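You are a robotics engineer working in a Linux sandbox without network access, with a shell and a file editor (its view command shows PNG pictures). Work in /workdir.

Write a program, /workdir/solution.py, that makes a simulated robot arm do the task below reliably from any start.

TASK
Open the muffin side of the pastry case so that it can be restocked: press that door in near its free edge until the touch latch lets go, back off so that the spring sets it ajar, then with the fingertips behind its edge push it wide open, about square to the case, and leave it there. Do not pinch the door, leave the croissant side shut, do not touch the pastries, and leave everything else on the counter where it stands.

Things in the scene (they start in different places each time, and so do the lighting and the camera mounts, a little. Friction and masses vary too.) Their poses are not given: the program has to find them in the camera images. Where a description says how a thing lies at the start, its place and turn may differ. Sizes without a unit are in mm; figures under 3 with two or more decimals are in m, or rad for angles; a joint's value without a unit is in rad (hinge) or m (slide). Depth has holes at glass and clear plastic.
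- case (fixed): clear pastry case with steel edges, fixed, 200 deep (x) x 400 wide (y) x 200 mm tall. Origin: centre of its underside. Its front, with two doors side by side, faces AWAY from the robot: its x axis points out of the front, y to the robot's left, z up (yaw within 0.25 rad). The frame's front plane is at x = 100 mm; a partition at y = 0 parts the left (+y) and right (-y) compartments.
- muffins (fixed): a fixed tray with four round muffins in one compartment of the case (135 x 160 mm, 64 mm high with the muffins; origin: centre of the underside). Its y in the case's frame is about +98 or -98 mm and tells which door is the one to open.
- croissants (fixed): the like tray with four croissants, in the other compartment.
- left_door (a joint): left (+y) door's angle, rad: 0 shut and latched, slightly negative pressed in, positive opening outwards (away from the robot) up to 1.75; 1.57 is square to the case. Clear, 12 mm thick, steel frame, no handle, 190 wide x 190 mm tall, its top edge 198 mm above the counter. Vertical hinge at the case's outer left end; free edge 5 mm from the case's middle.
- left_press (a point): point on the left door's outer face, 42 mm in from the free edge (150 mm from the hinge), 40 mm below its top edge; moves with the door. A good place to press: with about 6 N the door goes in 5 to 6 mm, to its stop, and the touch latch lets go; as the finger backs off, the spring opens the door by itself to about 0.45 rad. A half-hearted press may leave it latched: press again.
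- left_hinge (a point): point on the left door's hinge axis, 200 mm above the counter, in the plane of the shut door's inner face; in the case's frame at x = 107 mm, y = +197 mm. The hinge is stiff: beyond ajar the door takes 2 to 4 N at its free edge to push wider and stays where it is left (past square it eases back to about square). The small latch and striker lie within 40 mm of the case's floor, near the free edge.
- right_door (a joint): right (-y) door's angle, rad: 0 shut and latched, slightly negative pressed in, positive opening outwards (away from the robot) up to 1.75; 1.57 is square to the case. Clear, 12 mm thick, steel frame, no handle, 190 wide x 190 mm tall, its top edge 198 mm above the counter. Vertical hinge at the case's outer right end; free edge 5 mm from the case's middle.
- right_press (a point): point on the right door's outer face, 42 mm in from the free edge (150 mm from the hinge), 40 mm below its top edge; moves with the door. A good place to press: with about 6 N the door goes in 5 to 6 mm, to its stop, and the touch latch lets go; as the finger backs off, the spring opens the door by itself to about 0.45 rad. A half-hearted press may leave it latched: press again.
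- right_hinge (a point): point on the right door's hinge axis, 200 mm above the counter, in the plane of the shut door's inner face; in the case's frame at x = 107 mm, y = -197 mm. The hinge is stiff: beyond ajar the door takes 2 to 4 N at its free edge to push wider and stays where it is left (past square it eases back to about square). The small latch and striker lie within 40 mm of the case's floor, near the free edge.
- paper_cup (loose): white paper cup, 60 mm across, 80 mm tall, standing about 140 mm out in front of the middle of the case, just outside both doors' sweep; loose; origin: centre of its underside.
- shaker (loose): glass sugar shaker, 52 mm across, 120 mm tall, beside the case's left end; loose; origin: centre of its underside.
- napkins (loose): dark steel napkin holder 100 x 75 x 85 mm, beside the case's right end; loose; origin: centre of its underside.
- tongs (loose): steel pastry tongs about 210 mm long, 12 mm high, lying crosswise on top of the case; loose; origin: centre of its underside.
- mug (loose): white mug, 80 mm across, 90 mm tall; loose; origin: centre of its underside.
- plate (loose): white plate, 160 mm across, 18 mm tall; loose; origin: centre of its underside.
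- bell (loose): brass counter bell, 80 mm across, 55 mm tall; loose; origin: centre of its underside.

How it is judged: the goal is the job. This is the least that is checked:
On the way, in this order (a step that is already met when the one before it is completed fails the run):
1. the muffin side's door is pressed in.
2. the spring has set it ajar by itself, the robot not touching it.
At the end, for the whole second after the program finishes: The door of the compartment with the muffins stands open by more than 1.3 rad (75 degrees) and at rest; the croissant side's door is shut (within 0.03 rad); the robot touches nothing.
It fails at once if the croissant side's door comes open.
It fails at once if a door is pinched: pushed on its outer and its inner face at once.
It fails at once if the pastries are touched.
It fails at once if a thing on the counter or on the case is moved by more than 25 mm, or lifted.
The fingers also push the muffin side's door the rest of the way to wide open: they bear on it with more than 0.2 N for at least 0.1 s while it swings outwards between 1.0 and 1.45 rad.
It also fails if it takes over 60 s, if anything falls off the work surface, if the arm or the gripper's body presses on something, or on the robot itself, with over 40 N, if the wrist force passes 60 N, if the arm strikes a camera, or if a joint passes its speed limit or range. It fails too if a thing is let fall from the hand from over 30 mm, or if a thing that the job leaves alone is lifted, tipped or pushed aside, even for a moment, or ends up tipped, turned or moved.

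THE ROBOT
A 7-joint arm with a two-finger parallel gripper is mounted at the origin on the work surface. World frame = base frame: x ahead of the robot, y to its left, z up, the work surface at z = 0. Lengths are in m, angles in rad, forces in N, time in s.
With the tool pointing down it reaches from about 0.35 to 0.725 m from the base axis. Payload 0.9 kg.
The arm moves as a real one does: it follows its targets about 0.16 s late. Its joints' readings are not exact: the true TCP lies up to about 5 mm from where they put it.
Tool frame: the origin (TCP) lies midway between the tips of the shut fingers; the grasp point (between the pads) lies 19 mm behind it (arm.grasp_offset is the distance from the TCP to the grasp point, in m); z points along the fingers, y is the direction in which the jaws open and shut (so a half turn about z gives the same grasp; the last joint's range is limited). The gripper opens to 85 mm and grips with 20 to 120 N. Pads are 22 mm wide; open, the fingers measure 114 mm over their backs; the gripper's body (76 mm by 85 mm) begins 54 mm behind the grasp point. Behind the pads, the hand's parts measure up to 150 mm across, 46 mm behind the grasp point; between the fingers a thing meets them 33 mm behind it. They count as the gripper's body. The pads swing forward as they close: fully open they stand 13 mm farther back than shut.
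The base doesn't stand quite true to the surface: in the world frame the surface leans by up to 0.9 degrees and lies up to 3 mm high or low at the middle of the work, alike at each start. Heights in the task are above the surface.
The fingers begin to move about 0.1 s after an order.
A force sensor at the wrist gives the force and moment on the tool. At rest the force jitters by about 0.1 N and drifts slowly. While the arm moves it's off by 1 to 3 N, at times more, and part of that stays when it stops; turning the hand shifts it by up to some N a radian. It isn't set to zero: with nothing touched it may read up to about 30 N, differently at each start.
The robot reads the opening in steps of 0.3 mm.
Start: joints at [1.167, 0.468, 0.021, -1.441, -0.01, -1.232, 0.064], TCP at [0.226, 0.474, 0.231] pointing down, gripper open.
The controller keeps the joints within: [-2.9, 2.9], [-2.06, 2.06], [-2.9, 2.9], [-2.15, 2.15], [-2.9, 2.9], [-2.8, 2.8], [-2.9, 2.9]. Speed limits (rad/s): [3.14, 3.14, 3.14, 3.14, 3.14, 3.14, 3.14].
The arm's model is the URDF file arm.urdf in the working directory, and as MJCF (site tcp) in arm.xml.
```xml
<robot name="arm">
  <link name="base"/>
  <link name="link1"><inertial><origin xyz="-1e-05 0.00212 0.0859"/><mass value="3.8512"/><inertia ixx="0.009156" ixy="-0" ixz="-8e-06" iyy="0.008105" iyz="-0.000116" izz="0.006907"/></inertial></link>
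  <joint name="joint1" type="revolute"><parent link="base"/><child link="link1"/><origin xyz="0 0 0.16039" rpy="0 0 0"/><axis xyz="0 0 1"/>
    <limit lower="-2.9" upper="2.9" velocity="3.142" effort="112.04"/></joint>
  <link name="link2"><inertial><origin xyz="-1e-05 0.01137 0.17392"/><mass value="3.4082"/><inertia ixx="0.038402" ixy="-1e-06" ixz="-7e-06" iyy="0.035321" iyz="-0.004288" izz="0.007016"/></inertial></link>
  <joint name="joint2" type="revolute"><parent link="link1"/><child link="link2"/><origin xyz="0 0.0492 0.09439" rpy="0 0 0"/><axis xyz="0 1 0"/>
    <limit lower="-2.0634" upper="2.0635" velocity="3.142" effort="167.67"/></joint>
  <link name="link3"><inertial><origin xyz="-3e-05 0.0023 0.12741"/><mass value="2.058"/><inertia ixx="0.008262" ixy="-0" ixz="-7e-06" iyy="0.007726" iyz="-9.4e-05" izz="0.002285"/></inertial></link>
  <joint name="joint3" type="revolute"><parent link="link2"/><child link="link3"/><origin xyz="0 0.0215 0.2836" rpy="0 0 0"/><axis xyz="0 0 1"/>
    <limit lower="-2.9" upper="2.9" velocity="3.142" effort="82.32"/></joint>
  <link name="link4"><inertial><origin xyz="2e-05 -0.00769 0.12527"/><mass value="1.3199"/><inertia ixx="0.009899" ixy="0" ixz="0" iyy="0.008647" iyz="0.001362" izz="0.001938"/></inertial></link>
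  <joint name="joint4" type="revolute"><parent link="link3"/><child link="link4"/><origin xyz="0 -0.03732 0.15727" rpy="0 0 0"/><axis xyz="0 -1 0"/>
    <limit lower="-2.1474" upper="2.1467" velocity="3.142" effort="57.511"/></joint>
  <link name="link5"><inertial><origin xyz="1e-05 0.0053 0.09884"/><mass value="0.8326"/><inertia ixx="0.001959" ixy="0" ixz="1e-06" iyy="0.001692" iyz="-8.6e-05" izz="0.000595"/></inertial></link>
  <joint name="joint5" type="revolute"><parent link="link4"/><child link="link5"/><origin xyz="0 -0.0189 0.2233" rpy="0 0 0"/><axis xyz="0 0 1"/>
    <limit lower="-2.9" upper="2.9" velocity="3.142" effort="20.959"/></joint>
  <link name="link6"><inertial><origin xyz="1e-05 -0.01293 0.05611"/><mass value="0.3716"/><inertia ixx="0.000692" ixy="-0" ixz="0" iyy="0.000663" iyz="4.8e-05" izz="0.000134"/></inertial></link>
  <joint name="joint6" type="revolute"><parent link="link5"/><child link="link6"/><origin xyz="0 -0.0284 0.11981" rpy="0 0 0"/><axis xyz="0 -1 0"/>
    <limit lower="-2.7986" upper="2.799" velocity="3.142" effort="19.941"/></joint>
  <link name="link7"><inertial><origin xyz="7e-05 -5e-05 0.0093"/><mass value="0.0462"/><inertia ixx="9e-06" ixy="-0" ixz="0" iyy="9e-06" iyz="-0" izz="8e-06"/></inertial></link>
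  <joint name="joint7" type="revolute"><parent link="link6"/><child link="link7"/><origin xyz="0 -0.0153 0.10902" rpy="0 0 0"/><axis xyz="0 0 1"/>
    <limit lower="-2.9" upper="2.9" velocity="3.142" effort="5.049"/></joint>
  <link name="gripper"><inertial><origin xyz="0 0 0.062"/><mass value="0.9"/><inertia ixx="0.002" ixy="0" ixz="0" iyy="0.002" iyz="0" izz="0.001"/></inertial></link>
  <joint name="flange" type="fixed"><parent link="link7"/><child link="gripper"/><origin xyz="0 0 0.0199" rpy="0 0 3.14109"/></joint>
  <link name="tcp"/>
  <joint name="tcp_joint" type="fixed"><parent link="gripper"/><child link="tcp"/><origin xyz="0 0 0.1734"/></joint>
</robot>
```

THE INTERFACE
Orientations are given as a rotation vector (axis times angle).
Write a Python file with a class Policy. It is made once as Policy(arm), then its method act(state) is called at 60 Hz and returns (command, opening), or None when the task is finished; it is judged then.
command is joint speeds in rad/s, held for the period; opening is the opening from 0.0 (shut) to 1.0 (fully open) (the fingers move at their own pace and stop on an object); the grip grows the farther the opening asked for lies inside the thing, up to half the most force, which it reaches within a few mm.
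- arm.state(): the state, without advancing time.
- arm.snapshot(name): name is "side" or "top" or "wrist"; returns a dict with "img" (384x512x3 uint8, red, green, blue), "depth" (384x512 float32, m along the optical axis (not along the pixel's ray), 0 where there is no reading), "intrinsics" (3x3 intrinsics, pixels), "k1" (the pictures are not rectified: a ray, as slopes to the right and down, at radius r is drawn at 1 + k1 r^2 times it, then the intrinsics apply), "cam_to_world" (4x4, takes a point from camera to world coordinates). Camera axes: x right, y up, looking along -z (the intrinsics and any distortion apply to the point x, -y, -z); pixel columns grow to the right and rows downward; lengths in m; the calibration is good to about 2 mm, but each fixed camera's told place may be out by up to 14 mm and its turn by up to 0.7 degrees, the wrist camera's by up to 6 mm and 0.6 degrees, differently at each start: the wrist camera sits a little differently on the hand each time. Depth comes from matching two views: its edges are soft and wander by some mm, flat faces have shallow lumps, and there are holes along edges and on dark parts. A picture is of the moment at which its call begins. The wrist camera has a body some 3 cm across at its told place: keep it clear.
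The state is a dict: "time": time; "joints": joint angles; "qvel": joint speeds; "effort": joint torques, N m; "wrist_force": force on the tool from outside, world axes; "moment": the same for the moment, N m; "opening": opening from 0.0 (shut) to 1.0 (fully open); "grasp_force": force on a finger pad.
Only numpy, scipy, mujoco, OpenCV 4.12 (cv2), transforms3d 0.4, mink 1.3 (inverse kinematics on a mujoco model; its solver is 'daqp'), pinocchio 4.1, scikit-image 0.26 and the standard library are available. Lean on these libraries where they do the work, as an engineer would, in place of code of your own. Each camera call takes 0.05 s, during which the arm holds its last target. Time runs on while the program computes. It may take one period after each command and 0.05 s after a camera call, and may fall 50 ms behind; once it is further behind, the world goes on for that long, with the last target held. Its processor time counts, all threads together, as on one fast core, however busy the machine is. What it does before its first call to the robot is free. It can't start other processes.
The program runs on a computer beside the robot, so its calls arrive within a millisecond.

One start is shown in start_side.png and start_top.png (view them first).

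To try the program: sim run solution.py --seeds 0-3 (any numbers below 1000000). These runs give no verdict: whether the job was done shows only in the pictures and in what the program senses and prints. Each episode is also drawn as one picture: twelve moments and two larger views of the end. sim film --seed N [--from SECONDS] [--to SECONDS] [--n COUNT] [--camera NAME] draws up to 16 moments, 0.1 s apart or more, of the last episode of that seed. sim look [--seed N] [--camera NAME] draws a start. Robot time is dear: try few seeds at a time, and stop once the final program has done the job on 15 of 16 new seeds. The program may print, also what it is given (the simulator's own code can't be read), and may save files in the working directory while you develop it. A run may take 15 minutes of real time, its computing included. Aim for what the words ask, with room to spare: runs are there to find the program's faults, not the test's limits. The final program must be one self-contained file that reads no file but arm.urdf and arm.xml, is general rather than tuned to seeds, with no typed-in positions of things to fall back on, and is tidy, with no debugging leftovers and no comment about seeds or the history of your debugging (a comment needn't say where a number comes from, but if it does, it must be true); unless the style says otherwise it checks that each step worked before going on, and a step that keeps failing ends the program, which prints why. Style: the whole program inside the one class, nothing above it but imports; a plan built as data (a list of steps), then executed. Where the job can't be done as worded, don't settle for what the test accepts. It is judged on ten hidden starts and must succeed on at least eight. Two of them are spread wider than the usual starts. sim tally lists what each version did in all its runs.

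View /workdir/start_side.png

View /workdir/start_top.png

```bash
cd /workdir; ls -la; cat arm.xml; sim --help; nproc
```

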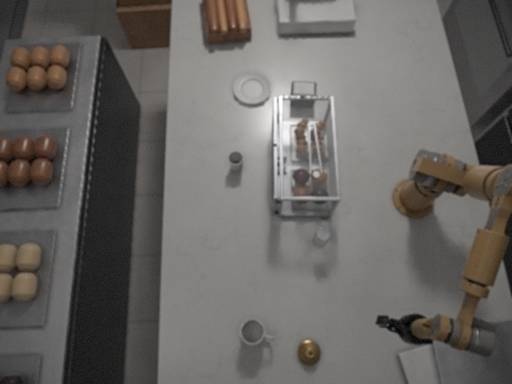

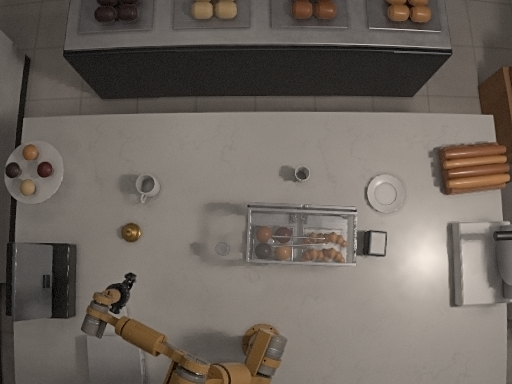

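```text
total 504
drwxr-xr-x  3 agent agent   4096 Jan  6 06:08 .
drwxr-xr-x 23 root  root    4096 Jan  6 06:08 ..
-rw-r--r--  1 agent agent   3454 Jan  1  1970 arm.urdf
-rw-r--r--  1 agent agent   2388 Jan  1  1970 arm.xml
drwxr-xr-x  2 agent agent   4096 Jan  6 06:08 pics
-rw-r--r--  1 agent agent 244170 Jan  1  1970 start_side.png
-rw-r--r--  1 agent agent 248185 Jan  1  1970 start_top.png
<mujoco model="arm">
  <compiler angle="radian" eulerseq="XYZ"/>
  <worldbody>
    <body name="link1" pos="0 0 0.16039" euler="0 0 0">
      <joint name="joint1" axis="0 0 1" range="-2.9 2.9" armature="2.5"/>
      <inertial pos="-1e-05 0.00212 0.0859" mass="3.8512" fullinertia="0.009156 0.008105 0.006907 -0 -8e-06 -0.000116"/>
      <body name="link2" pos="0 0.0492 0.09439" euler="0 0 0">
        <joint name="joint2" axis="0 1 0" range="-2.0634 2.0635" armature="4.19"/>
        <inertial pos="-1e-05 0.01137 0.17392" mass="3.4082" fullinertia="0.038402 0.035321 0.007016 -1e-06 -7e-06 -0.004288"/>
        <body name="link3" pos="0 0.0215 0.2836" euler="0 0 0">
          <joint name="joint3" axis="0 0 1" range="-2.9 2.9" armature="1.5"/>
          <inertial pos="-3e-05 0.0023 0.12741" mass="2.058" fullinertia="0.008262 0.007726 0.002285 -0 -7e-06 -9.4e-05"/>
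          <body name="link4" pos="0 -0.03732 0.15727" euler="0 0 0">
            <joint name="joint4" axis="0 -1 0" range="-2.1474 2.1467" armature="0.87"/>
            <inertial pos="2e-05 -0.00769 0.12527" mass="1.3199" fullinertia="0.009899 0.008647 0.001938 0 0 0.001362"/>
            <body name="link5" pos="0 -0.0189 0.2233" euler="0 0 0">
              <joint name="joint5" axis="0 0 1" range="-2.9 2.9" armature="0.167"/>
              <inertial pos="1e-05 0.0053 0.09884" mass="0.8326" fullinertia="0.001959 0.001692 0.000595 0 1e-06 -8.6e-05"/>
              <body name="link6" pos="0 -0.0284 0.11981" euler="0 0 0">
                <joint name="joint6" axis="0 -1 0" range="-2.7986 2.799" armature="0.165"/>
                <inertial pos="1e-05 -0.01293 0.05611" mass="0.3716" fullinertia="0.000692 0.000663 0.000134 -0 0 4.8e-05"/>
                <body name="link7" pos="0 -0.0153 0.10902" euler="0 0 0">
                  <joint name="joint7" axis="0 0 1" range="-2.9 2.9" armature="0.00859"/>
                  <inertial pos="7e-05 -5e-05 0.0093" mass="0.0462" fullinertia="9e-06 9e-06 8e-06 -0 0 -0"/>
                  <body name="gripper" pos="0 0 0.0199" euler="0 0 3.14109">
                    <inertial pos="0 0 0.062" mass="0.9" diaginertia="0.002 0.002 0.001"/>
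                    <site name="tcp" pos="0 0 0.1734"/>
                  </body>
                </body>
              </body>
            </body>
          </body>
        </body>
      </body>
    </body>
  </worldbody>
</mujoco>usage: sim [-h] {run,look,film,tally} ...

positional arguments:
  {run,look,film,tally}

options:
  -h, --help            show this help message and exit
4
```

```bash
cd /workdir; sim run --help; sim look --help; sim film --help; mkdir -p dev data; cat > dev/cap.py <<'E'
import numpy as np, pickle, time
class Policy:
    def __init__(s, arm):
        s.arm=arm
    def act(s, st):
        d={n:s.arm.snapshot(n) for n in ("side","top","wrist")}
        d['st']=st
        print(st, [a for a in dir(s.arm) if a[0]!='_'], s.arm.grasp_offset)
        for n in ("side","top","wrist"): print(n, d[n]['intrinsics'], d[n]['k1'], d[n]['cam_to_world'])
        pickle.dump(d,open('/workdir/data/c%d.pkl'%(time.time()*10),'wb'))
        return None
E
sim run dev/cap.py --seeds 0-1; ls data pics
```

```text
usage: sim run [-h] [--seeds SEEDS] [--film] program

positional arguments:
  program

options:
  -h, --help     show this help message and exit
  --seeds SEEDS
  --film
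usage: sim look [-h] [--seed SEED] [--camera CAMERA]

options:
  -h, --help       show this help message and exit
  --seed SEED
  --camera CAMERA
usage: sim film [-h] [--seed SEED] [--from START] [--to STOP] [--n N]
                [--camera CAMERA]

options:
  -h, --help       show this help message and exit
  --seed SEED
  --from START
  --to STOP
  --n N
  --camera CAMERA
seed 0: ran (1.45 s)
  peaks (forces smoothed over 0.04 s; joint_speed as a share of its limit): {'wrist_N': 0.08, 'joint_speed': 0.0}
  printed:
    {'time': 0.0, 'joints': array([ 1.16740421,  0.46904004,  0.02056848, -1.4420315 , -0.00968499,
           -1.23200987,  0.06440645]), 'qvel': array([-0.00332878, -0.00142964, -0.00268165,  0.005093  ,  0.00182466,
            0.0059223 ,  0.00058559]), 'effort': array([-2.58513337e-01, -2.73609825e+01, -9.82932590e-01,  1.05997797e+01,
           -4.97218969e-01,  8.21633854e-03,  5.21483274e-02]), 'wrist_force': array([ 2.84101609,  5.38434863, -9.01393018]), 'moment': array([ 0.12407914, -0.16650414, -0.06296282]), 'grasp_force': 0.0, 'opening': 1.0010772833723653} ['Unreachable', 'grasp_offset', 'snapshot', 'state'] 0.0187
    side [[397.23161804   0.         261.44190644]
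     [  0.         397.23161804 195.42001346]
     [  0.           0.           1.        ]] -0.03284533639683954 [[-0.9991952  -0.02135109  0.03395711  0.6182747 ]
     [ 0.03109344 -0.94710109  0.3194256   0.45065265]
     [ 0.02534073  0.32022437  0.94700274  1.41849338]
     [ 0.          0.          0.          1.        ]]
    top [[465.63102624   0.         258.59473206]
     [  0.         465.63102624 193.72872827]
     [  0.           0.           1.        ]] -0.18765104475711808 [[-0.01300046  0.99143354 -0.12996354  0.35170723]
     [-0.99991186 -0.01253969  0.00436309  0.01917818]
     [ 0.00269601  0.1300088   0.99150917  1.88331483]
     [ 0.          0.          0.          1.        ]]
    wrist [[321.98187637   0.         254.66576796]
     [  0.         321.98187637 192.20825668]
     [  0.           0.           1.        ]] -0.0588584066305068 [[ 9.02512907e-01  4.12599540e-01  1.23418278e-01  2.41109830e-01]
     [-4.30662403e-01  8.64266074e-01  2.59950086e-01  5.47269691e-01]
     [ 5.89055193e-04 -2.87759920e-01  9.57702397e-01  3.72954311e-01]
     [ 0.00000000e+00  0.00000000e+00  0.00000000e+00  1.00000000e+00]]
seed 1: ran (1.45 s)
  peaks (forces smoothed over 0.04 s; joint_speed as a share of its limit): {'wrist_N': 0.08, 'joint_speed': 0.0}
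  printed:
    {'time': 0.0, 'joints': array([ 1.16740837,  0.46904385,  0.02056267, -1.44203564, -0.00968381,
           -1.23199886,  0.06439823]), 'qvel': array([-0.00284765, -0.00020775,  0.00359563,  0.00793934,  0.00223766,
            0.00342485,  0.00152821]), 'effort': array([ -0.25090889, -27.30439821,  -0.95573044,  10.66713696,
            -0.44681437,   0.02994868,   0.05126237]), 'wrist_force': array([ 0.78079848, -5.18730373, -2.32582744]), 'moment': array([-0.05121138,  0.01050181, -0.0636086 ]), 'grasp_force': 0.0, 'opening': 1.0010772833723653} ['Unreachable', 'grasp_offset', 'snapshot', 'state'] 0.0187
    side [[397.23161804   0.         261.44190644]
     [  0.         397.23161804 195.42001346]
     [  0.           0.           1.        ]] -0.03284533639683954 [[-0.99657044 -0.07578375  0.03322917  0.61787423]
     [ 0.08246388 -0.9428387   0.32288526  0.46453292]
     [ 0.00686029  0.32451812  0.9458546   1.43491641]
     [ 0.          0.          0.          1.        ]]
    top [[465.63102624   0.         258.59473206]
     [  0.         465.63102624 193.72872827]
     [  0.           0.           1.        ]] -0.18765104475711808 [[-0.02012965  0.99062353 -0.13512891  0.32357638]
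     [-0.99977638 -0.02082048 -0.00370096  0.03249345]
     [-0.00647971  0.1350242   0.99082111  1.89892726]
     [ 0.          0.          0.          1.        ]]
    wrist [[321.98187637   0.         254.66576796]
     [  0.         321.98187637 192.20825668]
     [  0.           0.           1.        ]] -0.0588584066305068 [[ 9.02512907e-01  4.12599540e-01  1.23418278e-01  2.41107401e-01]
     [-4.30662403e-01  8.64266074e-01  2.59950086e-01  5.47271184e-01]
     [ 5.89055193e-04 -2.87759920e-01  9.57702397e-01  3.72954481e-01]
     [ 0.00000000e+00  0.00000000e+00  0.00000000e+00  1.00000000e+00]]
2 run
data:
c17992157625.pkl

pics:
```

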